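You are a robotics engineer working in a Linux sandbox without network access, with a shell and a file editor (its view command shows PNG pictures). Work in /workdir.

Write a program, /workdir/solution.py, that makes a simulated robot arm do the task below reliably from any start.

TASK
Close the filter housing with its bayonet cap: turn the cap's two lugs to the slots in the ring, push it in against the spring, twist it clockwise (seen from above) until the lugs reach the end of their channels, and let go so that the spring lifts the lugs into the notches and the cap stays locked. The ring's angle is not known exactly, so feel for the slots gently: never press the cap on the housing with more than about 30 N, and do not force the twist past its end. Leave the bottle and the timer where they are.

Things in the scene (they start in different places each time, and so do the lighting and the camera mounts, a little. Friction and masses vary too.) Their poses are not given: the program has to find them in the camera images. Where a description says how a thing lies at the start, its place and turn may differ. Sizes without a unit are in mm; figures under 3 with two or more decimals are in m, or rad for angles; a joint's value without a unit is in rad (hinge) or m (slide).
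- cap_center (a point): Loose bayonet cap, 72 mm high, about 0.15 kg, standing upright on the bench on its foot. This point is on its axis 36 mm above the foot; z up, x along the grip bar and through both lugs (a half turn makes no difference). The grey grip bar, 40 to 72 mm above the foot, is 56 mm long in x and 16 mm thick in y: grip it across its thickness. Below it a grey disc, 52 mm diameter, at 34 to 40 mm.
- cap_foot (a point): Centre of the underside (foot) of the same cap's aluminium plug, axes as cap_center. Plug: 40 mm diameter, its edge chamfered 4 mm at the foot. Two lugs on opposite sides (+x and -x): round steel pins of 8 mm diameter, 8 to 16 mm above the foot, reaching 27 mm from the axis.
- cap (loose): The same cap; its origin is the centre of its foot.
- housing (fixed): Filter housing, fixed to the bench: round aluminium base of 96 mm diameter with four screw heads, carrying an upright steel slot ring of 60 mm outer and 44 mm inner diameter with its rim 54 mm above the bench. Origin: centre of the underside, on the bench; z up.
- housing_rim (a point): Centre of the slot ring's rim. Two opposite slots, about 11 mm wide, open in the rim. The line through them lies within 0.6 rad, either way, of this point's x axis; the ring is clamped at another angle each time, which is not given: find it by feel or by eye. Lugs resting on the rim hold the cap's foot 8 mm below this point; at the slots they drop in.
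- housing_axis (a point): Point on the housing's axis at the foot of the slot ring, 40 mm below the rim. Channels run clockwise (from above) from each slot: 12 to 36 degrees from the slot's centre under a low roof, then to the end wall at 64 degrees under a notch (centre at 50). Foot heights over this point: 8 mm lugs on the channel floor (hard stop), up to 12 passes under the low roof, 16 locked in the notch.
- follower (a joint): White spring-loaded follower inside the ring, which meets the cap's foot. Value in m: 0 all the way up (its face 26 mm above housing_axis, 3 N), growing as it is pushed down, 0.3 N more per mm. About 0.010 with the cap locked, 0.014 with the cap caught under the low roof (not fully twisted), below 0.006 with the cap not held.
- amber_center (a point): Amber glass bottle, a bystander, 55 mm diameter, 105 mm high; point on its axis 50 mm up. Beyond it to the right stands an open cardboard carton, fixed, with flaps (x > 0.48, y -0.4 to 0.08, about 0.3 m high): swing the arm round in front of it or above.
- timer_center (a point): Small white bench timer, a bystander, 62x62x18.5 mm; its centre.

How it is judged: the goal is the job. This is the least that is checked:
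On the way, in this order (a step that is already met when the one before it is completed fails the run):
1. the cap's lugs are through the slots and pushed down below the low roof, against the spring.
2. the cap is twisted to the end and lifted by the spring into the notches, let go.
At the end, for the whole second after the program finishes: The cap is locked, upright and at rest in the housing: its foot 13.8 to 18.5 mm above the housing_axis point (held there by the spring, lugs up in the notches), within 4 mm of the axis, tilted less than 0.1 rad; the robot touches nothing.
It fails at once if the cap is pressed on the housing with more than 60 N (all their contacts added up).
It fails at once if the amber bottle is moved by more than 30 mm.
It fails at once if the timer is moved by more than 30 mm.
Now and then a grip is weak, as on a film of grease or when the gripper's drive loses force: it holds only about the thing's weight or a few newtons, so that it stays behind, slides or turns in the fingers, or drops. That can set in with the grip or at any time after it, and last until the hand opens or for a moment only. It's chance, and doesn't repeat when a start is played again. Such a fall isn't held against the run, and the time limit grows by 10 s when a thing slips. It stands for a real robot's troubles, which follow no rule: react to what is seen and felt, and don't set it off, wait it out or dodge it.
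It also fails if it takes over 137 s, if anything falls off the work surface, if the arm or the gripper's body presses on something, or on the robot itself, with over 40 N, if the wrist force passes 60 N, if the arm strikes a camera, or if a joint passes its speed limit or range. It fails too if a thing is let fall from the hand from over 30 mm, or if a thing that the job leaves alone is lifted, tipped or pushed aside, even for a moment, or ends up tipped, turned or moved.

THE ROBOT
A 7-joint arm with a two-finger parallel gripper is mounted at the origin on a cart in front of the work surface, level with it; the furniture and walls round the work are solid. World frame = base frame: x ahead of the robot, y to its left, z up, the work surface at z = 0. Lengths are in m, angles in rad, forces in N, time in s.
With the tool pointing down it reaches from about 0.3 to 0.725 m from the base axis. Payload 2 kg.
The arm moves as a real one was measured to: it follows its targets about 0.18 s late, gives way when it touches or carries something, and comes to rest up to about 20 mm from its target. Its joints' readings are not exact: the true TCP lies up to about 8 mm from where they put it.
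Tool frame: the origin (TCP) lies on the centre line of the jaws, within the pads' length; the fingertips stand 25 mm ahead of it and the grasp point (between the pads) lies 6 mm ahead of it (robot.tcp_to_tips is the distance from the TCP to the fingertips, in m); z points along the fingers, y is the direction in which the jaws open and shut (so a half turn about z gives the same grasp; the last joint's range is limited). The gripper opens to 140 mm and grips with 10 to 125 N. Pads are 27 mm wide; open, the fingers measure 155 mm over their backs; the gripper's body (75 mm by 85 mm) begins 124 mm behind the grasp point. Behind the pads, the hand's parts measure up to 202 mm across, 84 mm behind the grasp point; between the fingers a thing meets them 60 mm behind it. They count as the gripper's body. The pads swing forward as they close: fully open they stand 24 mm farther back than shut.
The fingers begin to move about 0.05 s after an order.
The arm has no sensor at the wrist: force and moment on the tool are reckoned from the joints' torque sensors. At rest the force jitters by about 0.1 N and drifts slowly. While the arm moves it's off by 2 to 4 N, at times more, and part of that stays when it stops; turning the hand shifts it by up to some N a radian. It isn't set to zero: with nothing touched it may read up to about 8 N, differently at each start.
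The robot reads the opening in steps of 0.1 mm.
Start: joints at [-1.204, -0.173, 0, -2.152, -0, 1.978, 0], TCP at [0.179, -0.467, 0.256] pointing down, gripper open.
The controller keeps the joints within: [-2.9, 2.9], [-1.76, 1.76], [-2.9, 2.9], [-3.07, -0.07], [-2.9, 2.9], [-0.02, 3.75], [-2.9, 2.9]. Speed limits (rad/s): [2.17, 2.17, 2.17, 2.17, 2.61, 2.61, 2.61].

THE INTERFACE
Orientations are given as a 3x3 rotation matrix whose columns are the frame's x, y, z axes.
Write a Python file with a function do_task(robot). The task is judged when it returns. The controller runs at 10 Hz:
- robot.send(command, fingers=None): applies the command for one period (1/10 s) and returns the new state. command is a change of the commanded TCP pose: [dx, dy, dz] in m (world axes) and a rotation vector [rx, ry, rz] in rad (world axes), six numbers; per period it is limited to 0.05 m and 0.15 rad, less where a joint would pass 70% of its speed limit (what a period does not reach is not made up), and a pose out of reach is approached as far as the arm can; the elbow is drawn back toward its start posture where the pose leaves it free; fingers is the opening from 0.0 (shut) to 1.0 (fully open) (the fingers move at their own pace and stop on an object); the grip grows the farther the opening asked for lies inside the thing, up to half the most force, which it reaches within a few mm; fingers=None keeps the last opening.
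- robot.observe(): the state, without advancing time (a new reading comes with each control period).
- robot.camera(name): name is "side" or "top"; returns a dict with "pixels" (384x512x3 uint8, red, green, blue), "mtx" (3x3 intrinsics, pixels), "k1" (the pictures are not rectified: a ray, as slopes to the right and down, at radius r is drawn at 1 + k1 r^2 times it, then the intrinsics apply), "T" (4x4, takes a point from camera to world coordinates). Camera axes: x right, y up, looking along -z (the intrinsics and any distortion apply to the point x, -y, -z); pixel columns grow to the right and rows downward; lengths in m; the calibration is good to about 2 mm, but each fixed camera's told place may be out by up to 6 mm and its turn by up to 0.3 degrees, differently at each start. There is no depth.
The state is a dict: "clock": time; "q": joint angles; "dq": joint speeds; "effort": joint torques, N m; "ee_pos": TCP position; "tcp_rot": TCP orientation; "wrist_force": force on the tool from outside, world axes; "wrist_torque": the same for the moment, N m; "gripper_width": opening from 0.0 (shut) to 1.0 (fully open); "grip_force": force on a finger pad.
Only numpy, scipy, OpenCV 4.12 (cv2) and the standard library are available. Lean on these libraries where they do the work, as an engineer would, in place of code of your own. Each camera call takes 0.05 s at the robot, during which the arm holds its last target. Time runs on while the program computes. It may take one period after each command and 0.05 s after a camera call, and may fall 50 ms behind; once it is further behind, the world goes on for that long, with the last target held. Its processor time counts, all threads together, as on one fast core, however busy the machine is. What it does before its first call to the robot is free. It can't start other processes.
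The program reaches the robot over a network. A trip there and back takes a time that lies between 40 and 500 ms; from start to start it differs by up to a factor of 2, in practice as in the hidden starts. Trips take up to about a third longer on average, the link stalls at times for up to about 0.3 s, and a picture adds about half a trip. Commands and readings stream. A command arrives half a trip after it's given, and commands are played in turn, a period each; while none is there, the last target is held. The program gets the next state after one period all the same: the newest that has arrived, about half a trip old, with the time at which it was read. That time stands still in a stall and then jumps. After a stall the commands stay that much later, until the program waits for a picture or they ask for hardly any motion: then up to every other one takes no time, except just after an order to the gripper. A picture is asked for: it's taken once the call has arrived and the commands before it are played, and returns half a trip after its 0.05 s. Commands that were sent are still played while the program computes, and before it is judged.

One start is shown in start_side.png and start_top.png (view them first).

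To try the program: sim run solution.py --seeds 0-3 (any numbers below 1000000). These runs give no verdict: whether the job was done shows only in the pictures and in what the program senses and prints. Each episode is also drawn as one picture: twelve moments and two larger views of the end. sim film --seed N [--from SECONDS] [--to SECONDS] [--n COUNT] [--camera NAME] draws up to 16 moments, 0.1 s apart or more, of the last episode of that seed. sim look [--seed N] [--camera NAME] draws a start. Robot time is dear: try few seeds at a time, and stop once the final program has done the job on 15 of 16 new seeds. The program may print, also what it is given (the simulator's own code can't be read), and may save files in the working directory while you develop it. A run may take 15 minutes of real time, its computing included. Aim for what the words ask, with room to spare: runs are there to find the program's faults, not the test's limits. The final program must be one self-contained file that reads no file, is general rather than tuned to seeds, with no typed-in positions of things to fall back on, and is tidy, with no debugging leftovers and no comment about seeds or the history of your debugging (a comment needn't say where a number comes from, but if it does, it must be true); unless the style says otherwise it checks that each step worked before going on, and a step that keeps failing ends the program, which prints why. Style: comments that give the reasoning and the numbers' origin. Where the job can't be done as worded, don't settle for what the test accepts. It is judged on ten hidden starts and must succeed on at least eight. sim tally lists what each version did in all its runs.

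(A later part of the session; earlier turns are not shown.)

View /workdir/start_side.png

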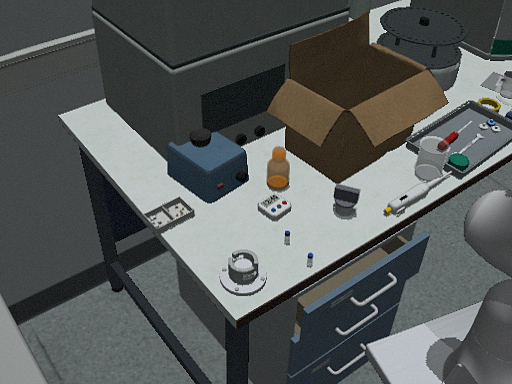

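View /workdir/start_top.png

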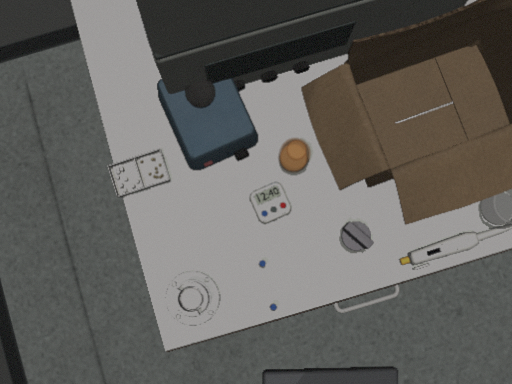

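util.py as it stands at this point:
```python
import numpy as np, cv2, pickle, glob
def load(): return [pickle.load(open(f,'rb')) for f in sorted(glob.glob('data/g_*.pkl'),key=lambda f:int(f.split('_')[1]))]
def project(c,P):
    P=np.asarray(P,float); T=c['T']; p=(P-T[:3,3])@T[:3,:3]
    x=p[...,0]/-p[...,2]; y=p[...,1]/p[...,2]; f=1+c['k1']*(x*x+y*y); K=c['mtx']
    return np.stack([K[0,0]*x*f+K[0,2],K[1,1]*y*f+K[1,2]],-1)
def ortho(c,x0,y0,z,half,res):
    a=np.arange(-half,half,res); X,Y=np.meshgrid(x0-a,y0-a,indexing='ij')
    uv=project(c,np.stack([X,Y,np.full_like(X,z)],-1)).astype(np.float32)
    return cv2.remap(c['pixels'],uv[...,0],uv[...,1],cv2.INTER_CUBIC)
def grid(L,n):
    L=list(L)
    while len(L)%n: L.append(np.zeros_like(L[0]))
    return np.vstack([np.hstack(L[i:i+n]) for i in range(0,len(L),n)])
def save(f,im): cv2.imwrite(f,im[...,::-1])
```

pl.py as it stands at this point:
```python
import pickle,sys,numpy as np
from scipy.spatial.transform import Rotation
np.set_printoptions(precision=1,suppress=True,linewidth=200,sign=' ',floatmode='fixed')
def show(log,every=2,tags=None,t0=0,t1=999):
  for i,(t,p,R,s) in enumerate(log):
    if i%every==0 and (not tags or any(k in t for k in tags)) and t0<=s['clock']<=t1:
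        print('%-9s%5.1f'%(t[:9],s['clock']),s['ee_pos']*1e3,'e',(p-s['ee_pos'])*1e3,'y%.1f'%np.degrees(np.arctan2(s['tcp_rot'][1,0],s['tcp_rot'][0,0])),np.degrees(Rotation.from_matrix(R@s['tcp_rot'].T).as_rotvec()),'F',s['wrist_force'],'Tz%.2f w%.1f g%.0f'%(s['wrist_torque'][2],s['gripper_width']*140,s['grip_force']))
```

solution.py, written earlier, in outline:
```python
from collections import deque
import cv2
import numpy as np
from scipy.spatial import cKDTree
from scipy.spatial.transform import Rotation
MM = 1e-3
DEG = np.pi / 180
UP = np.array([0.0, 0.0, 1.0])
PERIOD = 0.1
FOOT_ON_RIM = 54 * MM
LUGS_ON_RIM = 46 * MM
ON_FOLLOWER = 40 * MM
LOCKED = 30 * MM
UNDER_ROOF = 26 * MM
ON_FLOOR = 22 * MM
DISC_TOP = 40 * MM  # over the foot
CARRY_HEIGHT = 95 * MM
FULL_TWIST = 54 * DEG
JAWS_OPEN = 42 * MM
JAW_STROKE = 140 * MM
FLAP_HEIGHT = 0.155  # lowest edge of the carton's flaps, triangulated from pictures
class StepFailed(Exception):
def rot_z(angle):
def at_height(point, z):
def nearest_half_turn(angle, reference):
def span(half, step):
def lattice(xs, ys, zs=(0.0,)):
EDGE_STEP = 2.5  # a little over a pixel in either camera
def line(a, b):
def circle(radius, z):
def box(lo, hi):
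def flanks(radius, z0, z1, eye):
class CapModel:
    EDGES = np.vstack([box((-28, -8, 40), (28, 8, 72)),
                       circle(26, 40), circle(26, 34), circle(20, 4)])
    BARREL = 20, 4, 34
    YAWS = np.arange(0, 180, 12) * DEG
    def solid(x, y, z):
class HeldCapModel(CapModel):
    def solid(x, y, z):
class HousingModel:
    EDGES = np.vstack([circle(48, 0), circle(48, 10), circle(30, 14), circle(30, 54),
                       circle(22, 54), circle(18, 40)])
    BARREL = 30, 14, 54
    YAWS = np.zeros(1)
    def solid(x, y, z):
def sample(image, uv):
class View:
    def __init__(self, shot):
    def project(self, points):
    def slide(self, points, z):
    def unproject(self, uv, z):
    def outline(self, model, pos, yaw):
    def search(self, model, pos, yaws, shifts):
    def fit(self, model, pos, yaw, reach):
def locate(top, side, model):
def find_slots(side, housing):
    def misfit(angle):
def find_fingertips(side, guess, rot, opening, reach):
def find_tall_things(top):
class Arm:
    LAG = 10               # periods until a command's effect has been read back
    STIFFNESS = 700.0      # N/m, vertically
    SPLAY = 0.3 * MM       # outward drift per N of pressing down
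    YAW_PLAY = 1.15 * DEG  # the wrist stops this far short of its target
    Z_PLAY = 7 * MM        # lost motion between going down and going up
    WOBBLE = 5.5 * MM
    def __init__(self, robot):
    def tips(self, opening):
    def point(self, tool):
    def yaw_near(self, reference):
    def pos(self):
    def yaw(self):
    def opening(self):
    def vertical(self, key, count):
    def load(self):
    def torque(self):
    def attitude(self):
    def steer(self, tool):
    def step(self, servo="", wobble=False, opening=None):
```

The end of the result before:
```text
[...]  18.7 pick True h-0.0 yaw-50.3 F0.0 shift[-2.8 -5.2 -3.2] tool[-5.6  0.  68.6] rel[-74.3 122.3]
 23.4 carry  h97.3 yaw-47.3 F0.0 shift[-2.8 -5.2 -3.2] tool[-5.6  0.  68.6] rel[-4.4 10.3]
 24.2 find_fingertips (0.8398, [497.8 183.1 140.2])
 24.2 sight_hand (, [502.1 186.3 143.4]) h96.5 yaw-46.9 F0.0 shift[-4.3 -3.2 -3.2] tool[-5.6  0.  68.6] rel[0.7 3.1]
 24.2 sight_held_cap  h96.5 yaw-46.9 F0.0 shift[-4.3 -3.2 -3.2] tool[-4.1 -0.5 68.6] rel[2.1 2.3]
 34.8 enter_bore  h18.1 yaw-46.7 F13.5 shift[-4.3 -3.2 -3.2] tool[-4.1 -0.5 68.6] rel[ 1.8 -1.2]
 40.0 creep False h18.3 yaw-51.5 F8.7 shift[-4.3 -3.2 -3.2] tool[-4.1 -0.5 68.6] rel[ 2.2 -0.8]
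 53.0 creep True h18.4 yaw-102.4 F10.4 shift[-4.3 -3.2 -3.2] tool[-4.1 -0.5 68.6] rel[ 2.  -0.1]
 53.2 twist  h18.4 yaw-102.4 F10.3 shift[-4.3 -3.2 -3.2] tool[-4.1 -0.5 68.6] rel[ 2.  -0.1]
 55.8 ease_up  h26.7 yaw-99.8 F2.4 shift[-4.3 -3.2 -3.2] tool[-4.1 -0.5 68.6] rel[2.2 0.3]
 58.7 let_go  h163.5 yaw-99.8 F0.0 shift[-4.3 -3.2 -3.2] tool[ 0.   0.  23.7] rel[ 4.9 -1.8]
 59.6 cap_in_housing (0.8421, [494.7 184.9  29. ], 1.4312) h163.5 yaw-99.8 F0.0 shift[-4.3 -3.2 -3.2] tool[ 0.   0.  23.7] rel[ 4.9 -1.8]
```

```bash
cd /workdir; cat > crops.py <<'E'
import sys
from util import *
L=[]
for k in sys.argv[1:]:
    pics=[p for p in pickle.load(open(f'data/run{k}.pkl','rb'))[1][2:] if p[0]=='side']
    for n,c,s in (pics*3)[:3]:
        P=s['ee_pos']-[0,0,.025]
        if P[2]>.16: P[2]=.07
        u=project(c,P).astype(int);im=c['pixels'][u[1]-40:u[1]+40,u[0]-40:u[0]+40]
        print(k,np.percentile(cv2.blur(im.mean(2),(3,3)),[2,5,10,15,25,35,50]).round())
        L.append(cv2.resize(im,None,fx=4,fy=4,interpolation=cv2.INTER_CUBIC))
save('a.png',grid(L,6))
E
python3 crops.py 2 3 4 5; python3 -c "
from pl import *
show(pickle.load(open('data/run2.pkl','rb'))[0],2,t0=30.5,t1=38);print()
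show(pickle.load(open('data/run5.pkl','rb'))[0],2,t0=13.5,t1=20)"
```

View /workdir/a.png

```text
2 [  5.   7.   9.  11.  75.  95. 162.]
2 [ 6.  7.  9. 19. 51. 67. 88.]
2 [ 45.  50.  61.  68.  84. 100. 163.]
3 [ 6.  8. 36. 45. 47. 49. 69.]
3 [ 6.  9. 35. 46. 52. 61. 79.]
3 [21. 46. 50. 53. 62. 77. 81.]
4 [ 29.  32.  36.  51.  56.  92. 138.]
4 [ 35.  53.  56.  73.  97. 116. 159.]
4 [62. 67. 71. 78. 87. 89. 92.]
5 [  3.   5.   6.   9.  52.  87. 117.]
5 [  3.   5.   8.  27.  42.  63. 136.]
5 [ 11.  35.  50.  59.  98. 116. 161.]
enter_bor 30.5 [ 464.3   70.9  132.8] e [ 6.1  4.6 -5.5] y8.1 [-0.2 -0.7 -0.2] F [-1.3  0.7 -4.3] Tz-0.09 w13.7 g63
enter_bor 30.6 [ 465.2   70.0  131.8] e [ 6.8 -5.3 -5.5] y8.0 [-0.2 -0.6 -0.1] F [-1.6 -0.3 -3.5] Tz-0.12 w13.7 g63
enter_bor 30.9 [ 464.3   70.7  125.7] e [ 6.0  4.8  0.3] y8.1 [-0.1 -0.8 -0.2] F [-0.3 -0.0 -3.9] Tz-0.01 w13.7 g63
enter_bor 31.1 [ 465.8   70.0  124.5] e [ 6.1 -5.3 -2.6] y8.0 [-0.2 -0.7 -0.1] F [ 0.0  0.5 -3.5] Tz-0.00 w13.7 g63
enter_bor 31.3 [ 466.1   70.9  123.1] e [ 4.2  4.6 -5.2] y8.1 [-0.1 -0.7 -0.2] F [ 0.3  0.2 -3.8] Tz-0.01 w13.7 g63
enter_bor 31.5 [ 466.0   71.0  123.0] e [ 6.0 -6.3 -5.8] y8.1 [-0.1 -0.7 -0.2] F [ 0.6  1.2 -4.3] Tz0.07 w13.7 g63
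enter_bor 31.7 [ 466.1   70.8  122.9] e [ 4.2  4.7 -5.7] y8.1 [-0.1 -0.7 -0.2] F [ 0.3  1.5 -5.0] Tz0.01 w13.7 g63
enter_bor 31.9 [ 465.3   70.3  121.5] e [ 6.7 -5.6 -5.0] y8.0 [-0.1 -0.8 -0.2] F [-0.4  1.8 -4.4] Tz-0.01 w13.7 g63
enter_bor 32.1 [ 466.5   71.1  117.2] e [ 3.9  4.4 -3.5] y8.1 [-0.1 -0.7 -0.3] F [ 0.0  1.8 -5.2] Tz-0.03 w13.7 g63
enter_bor 32.3 [ 464.9   70.3  115.0] e [ 7.1 -5.7 -5.0] y8.1 [-0.1 -0.9 -0.2] F [ 0.3  1.7 -4.9] Tz0.02 w13.7 g63
enter_bor 32.5 [ 466.1   70.5  114.6] e [ 4.2  5.1 -5.7] y8.1 [-0.1 -0.7 -0.2] F [-1.8  0.6 -4.5] Tz-0.17 w13.7 g63
enter_bor 32.7 [ 465.6   70.4  114.2] e [ 6.4 -5.8 -5.6] y8.1 [-0.1 -0.7 -0.2] F [-1.8  1.2 -3.9] Tz-0.14 w13.7 g63
enter_bor 32.9 [ 466.2   71.4  113.4] e [ 4.2  4.1 -5.1] y8.2 [-0.1 -0.6 -0.3] F [-0.8  1.1 -3.8] Tz-0.07 w13.7 g63
enter_bor 33.1 [ 465.0   71.2  111.2] e [ 7.0 -6.6 -4.3] y8.2 [-0.1 -0.7 -0.3] F [-2.1  2.7 -3.0] Tz-0.08 w13.7 g63
enter_bor 33.3 [ 466.0   71.9  108.8] e [ 4.2  3.7 -6.0] y8.2 [-0.1 -0.6 -0.4] F [-2.4 -0.6 -0.2] Tz-0.11 w13.7 g63
enter_bor 33.5 [ 466.2   71.5  108.9] e [  5.4  -6.9 -10.0] y8.2 [-0.1 -0.6 -0.3] F [-3.2  2.1 -0.8] Tz-0.13 w13.7 g63
enter_bor 33.7 [ 466.2   71.9  108.9] e [  3.5   3.6 -11.5] y8.2 [-0.1 -0.6 -0.4] F [-2.3 -0.8 -0.5] Tz-0.11 w13.7 g63
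enter_bor 33.9 [ 466.3   71.5  108.9] e [  4.9  -7.0 -11.5] y8.2 [-0.1 -0.6 -0.3] F [-3.2  1.3 -0.6] Tz-0.13 w13.7 g63
feel_for_ 34.1 [ 466.8   72.0  107.4] e [  2.7   3.4 -10.4] y8.2 [-0.1 -0.5 -0.9] F [-1.2 -1.1 -0.3] Tz-0.04 w13.7 g63
sink      34.3 [ 466.7   71.6  105.2] e [  4.3  -7.1 -11.9] y8.2 [-0.1 -0.4  0.0] F [-2.2  1.6  0.2] Tz-0.00 w13.7 g63
sink      34.5 [ 466.7   71.9  103.4] e [  2.6   3.5 -14.1] y8.2 [-0.1 -0.4 -0.0] F [-0.8 -0.3  0.2] Tz0.07 w13.7 g64
sink      34.7 [ 466.7   71.7  102.6] e [  4.2  -7.2 -17.3] y8.2 [-0.1 -0.4  0.0] F [-2.1  2.2 -0.1] Tz0.01 w13.7 g64
sink      34.9 [ 466.7   71.9  102.6] e [  2.6   3.5 -19.9] y8.2 [-0.1 -0.4 -0.0] F [-1.8 -0.3  0.1] Tz0.00 w13.7 g64
sink      35.1 [ 466.6   71.7  101.4] e [  4.3  -7.2 -19.4] y8.2 [-0.1 -0.3  0.0] F [-2.7  1.7  0.4] Tz-0.01 w13.7 g64
sink      35.3 [ 466.5   72.0   98.3] e [  2.6   3.4 -19.2] y8.3 [-0.1 -0.4 -0.0] F [-0.1 -0.4  1.5] Tz0.07 w13.7 g64
sink      35.5 [ 466.4   71.8   96.5] e [  4.3  -7.4 -21.4] y8.2 [-0.1 -0.2 -0.0] F [-1.7  0.3  2.1] Tz0.00 w13.7 g64
sink      35.7 [ 466.4   72.0   93.3] e [  2.4   3.3 -20.9] y8.3 [-0.1 -0.3 -0.0] F [-0.2 -0.4  2.9] Tz0.13 w13.7 g64
sink      35.9 [ 466.4   71.7   92.4] e [  3.9  -7.3 -23.3] y8.2 [-0.1 -0.2  0.0] F [-0.7  2.1  3.4] Tz0.13 w13.7 g64
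sink      36.1 [ 466.3   72.0   91.5] e [  2.1   3.2 -22.8] y8.3 [-0.1 -0.3 -0.0] F [-2.0 -0.0  6.3] Tz0.07 w13.7 g64
sink      36.3 [ 466.4   71.7   91.3] e [  3.3  -7.4 -23.6] y8.2 [-0.1 -0.2 -0.0] F [-4.2  2.5  9.6] Tz0.07 w13.7 g65
sink      36.5 [ 466.3   72.0   91.3] e [  1.0   3.1 -23.4] y8.3 [-0.1 -0.2 -0.0] F [-4.5 -0.1 11.8] Tz0.02 w13.7 g65
sink      36.7 [ 466.3   71.7   91.1] e [  1.9  -7.7 -23.5] y8.2 [-0.1 -0.2 -0.0] F [-6.1  1.9 15.5] Tz0.05 w13.7 g65
twist     36.9 [ 466.3   72.0   91.1] e [  0.2  -2.6 -18.9] y8.3 [-0.1 -0.2 -0.0] F [-5.8 -0.6 15.6] Tz0.04 w13.7 g65
twist     37.1 [ 466.3   71.8   91.1] e [ -0.3  -2.5 -10.4] y8.2 [-0.1 -0.2 -0.0] F [-6.3  2.0 16.9] Tz0.06 w13.7 g65
twist     37.3 [ 466.3   72.0   91.0] e [-0.7 -2.7 -5.7] y8.3 [-0.1 -0.2 -0.0] F [-6.0  0.1 17.4] Tz0.05 w13.7 g65
creep     37.5 [ 466.2   71.8   91.0] e [-0.8 -2.6 -5.7] y8.2 [-0.1 -0.1 -1.5] F [-6.0  2.6 17.1] Tz0.07 w13.7 g65
creep     37.6 [ 466.2   71.8   91.0] e [-0.9 -2.6 -5.7] y8.2 [-0.1 -0.1 -1.8] F [-5.8  2.3 17.0] Tz0.06 w13.7 g65
creep     37.9 [ 466.4   71.8   91.4] e [-1.0 -2.6 -6.1] y8.2 [-0.1 -0.1 -2.1] F [-4.4  2.4  9.5] Tz0.08 w13.7 g65

pick      13.7 [ 421.0  305.8   75.1] e [ 8.1 -2.3  2.2] y-50.4 [ 0.1 -1.0 -0.4] F [ 0.4 -3.9 -2.0] Tz-0.14 w42.0 g0
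touch_dis 13.8 [ 419.1  307.1   74.5] e [ 6.8  0.8 -1.3] y-50.2 [ 0.1 -1.1 -0.7] F [ 0.4 -2.5 -2.8] Tz-0.34 w42.0 g0
touch_dis 14.0 [ 421.6  304.5   74.6] e [ 4.2  3.4 -5.3] y-50.6 [ 0.1 -1.0 -0.3] F [ 0.6 -3.7  0.5] Tz-0.14 w42.0 g0
touch_dis 14.3 [ 420.1  306.6   74.5] e [ 5.7  1.2 -6.4] y-50.2 [ 0.2 -0.9 -0.6] F [-0.1 -2.2 -1.0] Tz-0.17 w42.0 g0
touch_dis 14.5 [ 422.2  304.1   74.5] e [ 3.5  3.7 -6.4] y-50.6 [ 0.2 -0.9 -0.3] F [-0.6 -2.9 -1.4] Tz0.03 w42.0 g0
touch_dis 14.6 [ 421.7  305.8   73.1] e [ 4.1  2.1 -5.8] y-50.4 [ 0.2 -0.8 -0.5] F [-0.6 -1.8 -1.3] Tz0.02 w42.0 g0
touch_dis 14.9 [ 421.7  306.4   68.8] e [ 4.1  1.4 -3.9] y-50.3 [ 0.2 -0.9 -0.5] F [-1.2 -2.7  1.3] Tz0.11 w42.0 g0
touch_dis 15.1 [ 421.9  306.0   67.8] e [ 3.7  1.7 -6.3] y-50.4 [ 0.2 -0.9 -0.5] F [-2.1 -3.0  1.7] Tz0.25 w42.0 g0
touch_dis 15.3 [ 422.0  306.0   67.8] e [ 3.4  1.6 -6.4] y-50.4 [ 0.3 -0.8 -0.5] F [-2.3 -2.7  1.5] Tz0.32 w42.0 g0
touch_dis 15.4 [ 422.2  306.1   67.4] e [ 3.0  1.4 -6.1] y-50.4 [ 0.3 -0.8 -0.5] F [-2.1 -2.6  1.3] Tz0.26 w42.0 g0
touch_dis 15.7 [ 423.1  306.5   67.0] e [ 2.1  1.0 -6.1] y-50.4 [ 0.2 -0.7 -0.5] F [-2.6 -3.4  4.3] Tz0.22 w42.0 g2
touch_dis 15.9 [ 423.1  306.5   66.9] e [ 1.9  0.8 -6.4] y-50.3 [ 0.2 -0.7 -0.5] F [-2.7 -3.1  4.8] Tz0.23 w42.0 g2
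touch_dis 16.1 [ 423.1  306.5   66.9] e [ 1.6  0.5 -6.4] y-50.3 [ 0.2 -0.6 -0.5] F [-2.9 -3.2  4.9] Tz0.27 w42.0 g2
go_to_hei 16.3 [ 423.1  306.5   66.9] e [ 1.4  0.4  6.4] y-50.3 [ 0.3 -0.6 -0.5] F [-2.9 -3.3  5.2] Tz0.24 w42.0 g2
pick      16.5 [ 423.1  306.5   66.9] e [  1.8   0.7  12.2] y-50.3 [ 0.3 -0.6 -0.5] F [-2.9 -3.4  5.6] Tz0.18 w42.0 g3
pick      16.7 [ 423.1  306.5   66.9] e [  2.3   1.0  12.2] y-50.3 [ 0.3 -0.6 -0.6] F [-2.9 -3.2  5.8] Tz0.19 w42.0 g3
pick      16.8 [ 423.1  306.6   66.9] e [  2.5   1.2  12.2] y-50.3 [ 0.3 -0.6 -0.6] F [-3.0 -3.4  5.8] Tz0.23 w42.0 g3
pick      17.0 [ 423.8  306.7   68.3] e [  1.9   1.2  10.8] y-50.3 [ 0.2 -0.5 -0.5] F [-2.0 -3.4 -0.3] Tz0.25 w42.0 g0
pick      17.2 [ 425.0  307.1   70.7] e [ 0.8  0.8  8.4] y-50.3 [ 0.1 -0.2 -0.5] F [-1.2 -2.3 -0.7] Tz0.14 w42.0 g0
pick      17.4 [ 425.1  307.1   70.9] e [ 0.7  0.8  7.9] y-50.3 [ 0.1 -0.2 -0.5] F [-1.5 -2.3 -0.7] Tz0.17 w42.0 g0
pick      17.7 [ 425.1  307.1   70.9] e [ 0.7  0.8  7.9] y-50.3 [ 0.1 -0.2 -0.5] F [-1.7 -2.2 -0.9] Tz0.19 w42.0 g0
pick      17.9 [ 425.2  307.0   70.9] e [ 0.7  0.9  7.9] y-50.3 [ 0.1 -0.2 -0.5] F [-1.6 -2.2 -1.3] Tz0.18 w42.0 g0
pick      18.0 [ 425.2  307.0   70.8] e [ 0.7  0.9  7.9] y-50.3 [ 0.1 -0.2 -0.5] F [-2.3 -2.8 -0.7] Tz0.23 w25.9 g0
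pick      18.3 [ 425.7  307.4   71.8] e [ 0.1  0.5  7.0] y-50.3 [ 0.1 -0.1 -0.5] F [-2.0 -3.4 -3.0] Tz0.18 w13.5 g63
pick      18.5 [ 425.8  307.3   71.8] e [ 0.1  0.6  7.0] y-50.3 [ 0.1 -0.1 -0.5] F [-1.7 -2.7 -2.2] Tz0.20 w13.5 g63
pick      18.7 [ 425.8  307.3   71.8] e [ 0.0  0.6  7.0] y-50.3 [ 0.1 -0.1 -0.5] F [-2.1 -3.0 -2.2] Tz0.25 w13.5 g63
go_to_hei 18.9 [ 425.8  307.3   71.8] e [  0.1   0.7  11.7] y-50.3 [ 0.1 -0.1 -0.5] F [-1.7 -3.1 -2.2] Tz0.19 w13.5 g63
go_to_hei 19.0 [ 425.8  307.2   71.8] e [  0.1   0.8  24.0] y-50.3 [ 0.1 -0.1 -0.5] F [-1.9 -3.1 -2.0] Tz0.23 w13.5 g63
go_to_hei 19.2 [ 425.9  307.2   71.8] e [  0.1   0.8  41.1] y-50.3 [ 0.1 -0.1 -0.5] F [-2.2 -2.8 -1.8] Tz0.27 w13.5 g63
go_to_hei 19.5 [ 425.9  307.2   71.8] e [  0.0   0.8  60.3] y-50.3 [ 0.1 -0.1 -0.5] F [-1.8 -3.0 -2.0] Tz0.23 w13.5 g63
go_to_hei 19.6 [ 425.6  306.9   75.2] e [  0.3   1.1  75.3] y-50.3 [ 0.2 -0.1 -0.5] F [ 0.4 -2.4 -2.0] Tz-0.21 w13.5 g63
go_to_hei 19.8 [ 425.8  306.8   88.9] e [  0.1   1.2  76.7] y-50.3 [ 0.3 -0.1 -0.5] F [-0.5 -3.4 -2.8] Tz-0.07 w13.5 g63
Traceback (most recent call last):
  File "/workdir/crops.py", line 12, in <module>
    save('a.png',grid(L,6))
                 ~~~~^^^^^
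  File "/workdir/util.py", line 14, in grid
    return np.vstack([np.hstack(L[i:i+n]) for i in range(0,len(L),n)])
           ~~~~~~~~~^^^^^^^^^^^^^^^^^^^^^^^^^^^^^^^^^^^^^^^^^^^^^^^^^^
ValueError: all the input array dimensions except for the concatenation axis must match exactly, but along dimension 1, the array at index 0 has size 1920 and the array at index 1 has size 1784
```

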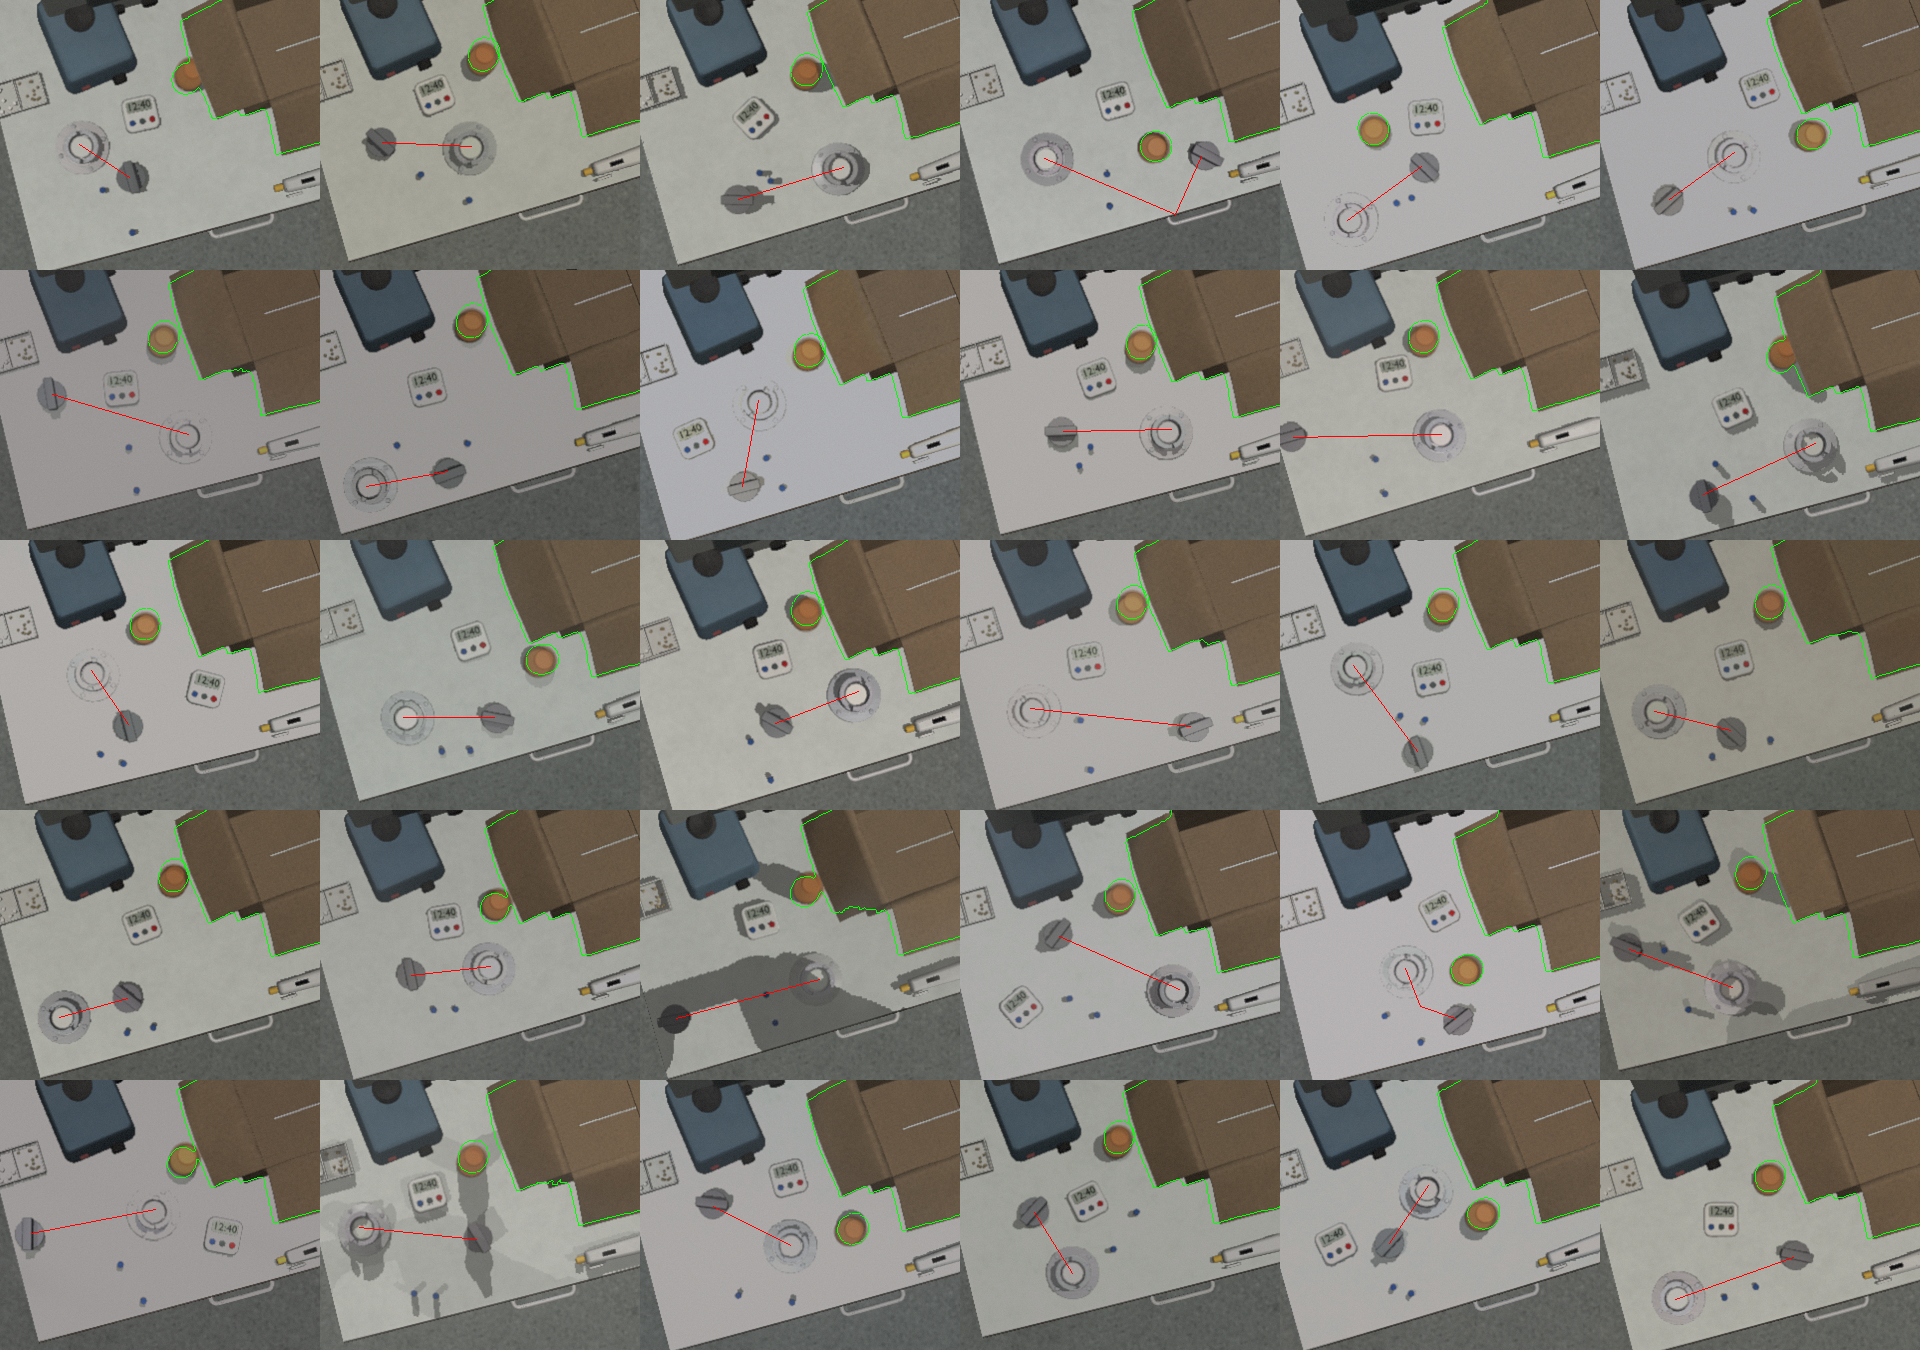

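```bash
cd /workdir; sed -i "s/if p\[0\]=='side'\]/if p[0]=='side' and p[2]['ee_pos'][1]>-.15]/" crops.py; python3 crops.py 2 3 4 5 >/dev/null; python3 -c "
from solution import *
from util import load
import pickle
R=pickle.load(open('fits.pkl','rb'))
for i,d in enumerate(load()):
    v=View(d['side']);u=v.project(R[i][1][1][1]+[0,0,.05]).astype(int);print(i,int(cv2.blur(v.grey,(3,3))[u[1]-10:u[1]+10,u[0]-10:u[0]+10].min()),end='; ')"
```

View /workdir/a.png

```text
0 37; 1 41; 2 41; 3 37; 4 50; 5 26; 6 34; 7 47; 8 58; 9 58; 10 62; 11 60; 12 21; 13 41; 14 42; 15 29; 16 25; 17 37; 18 47; 19 27; 20 37; 21 31; 22 50; 23 43; 24 26; 25 53; 26 36; 27 37; 28 28; 29 58;
```

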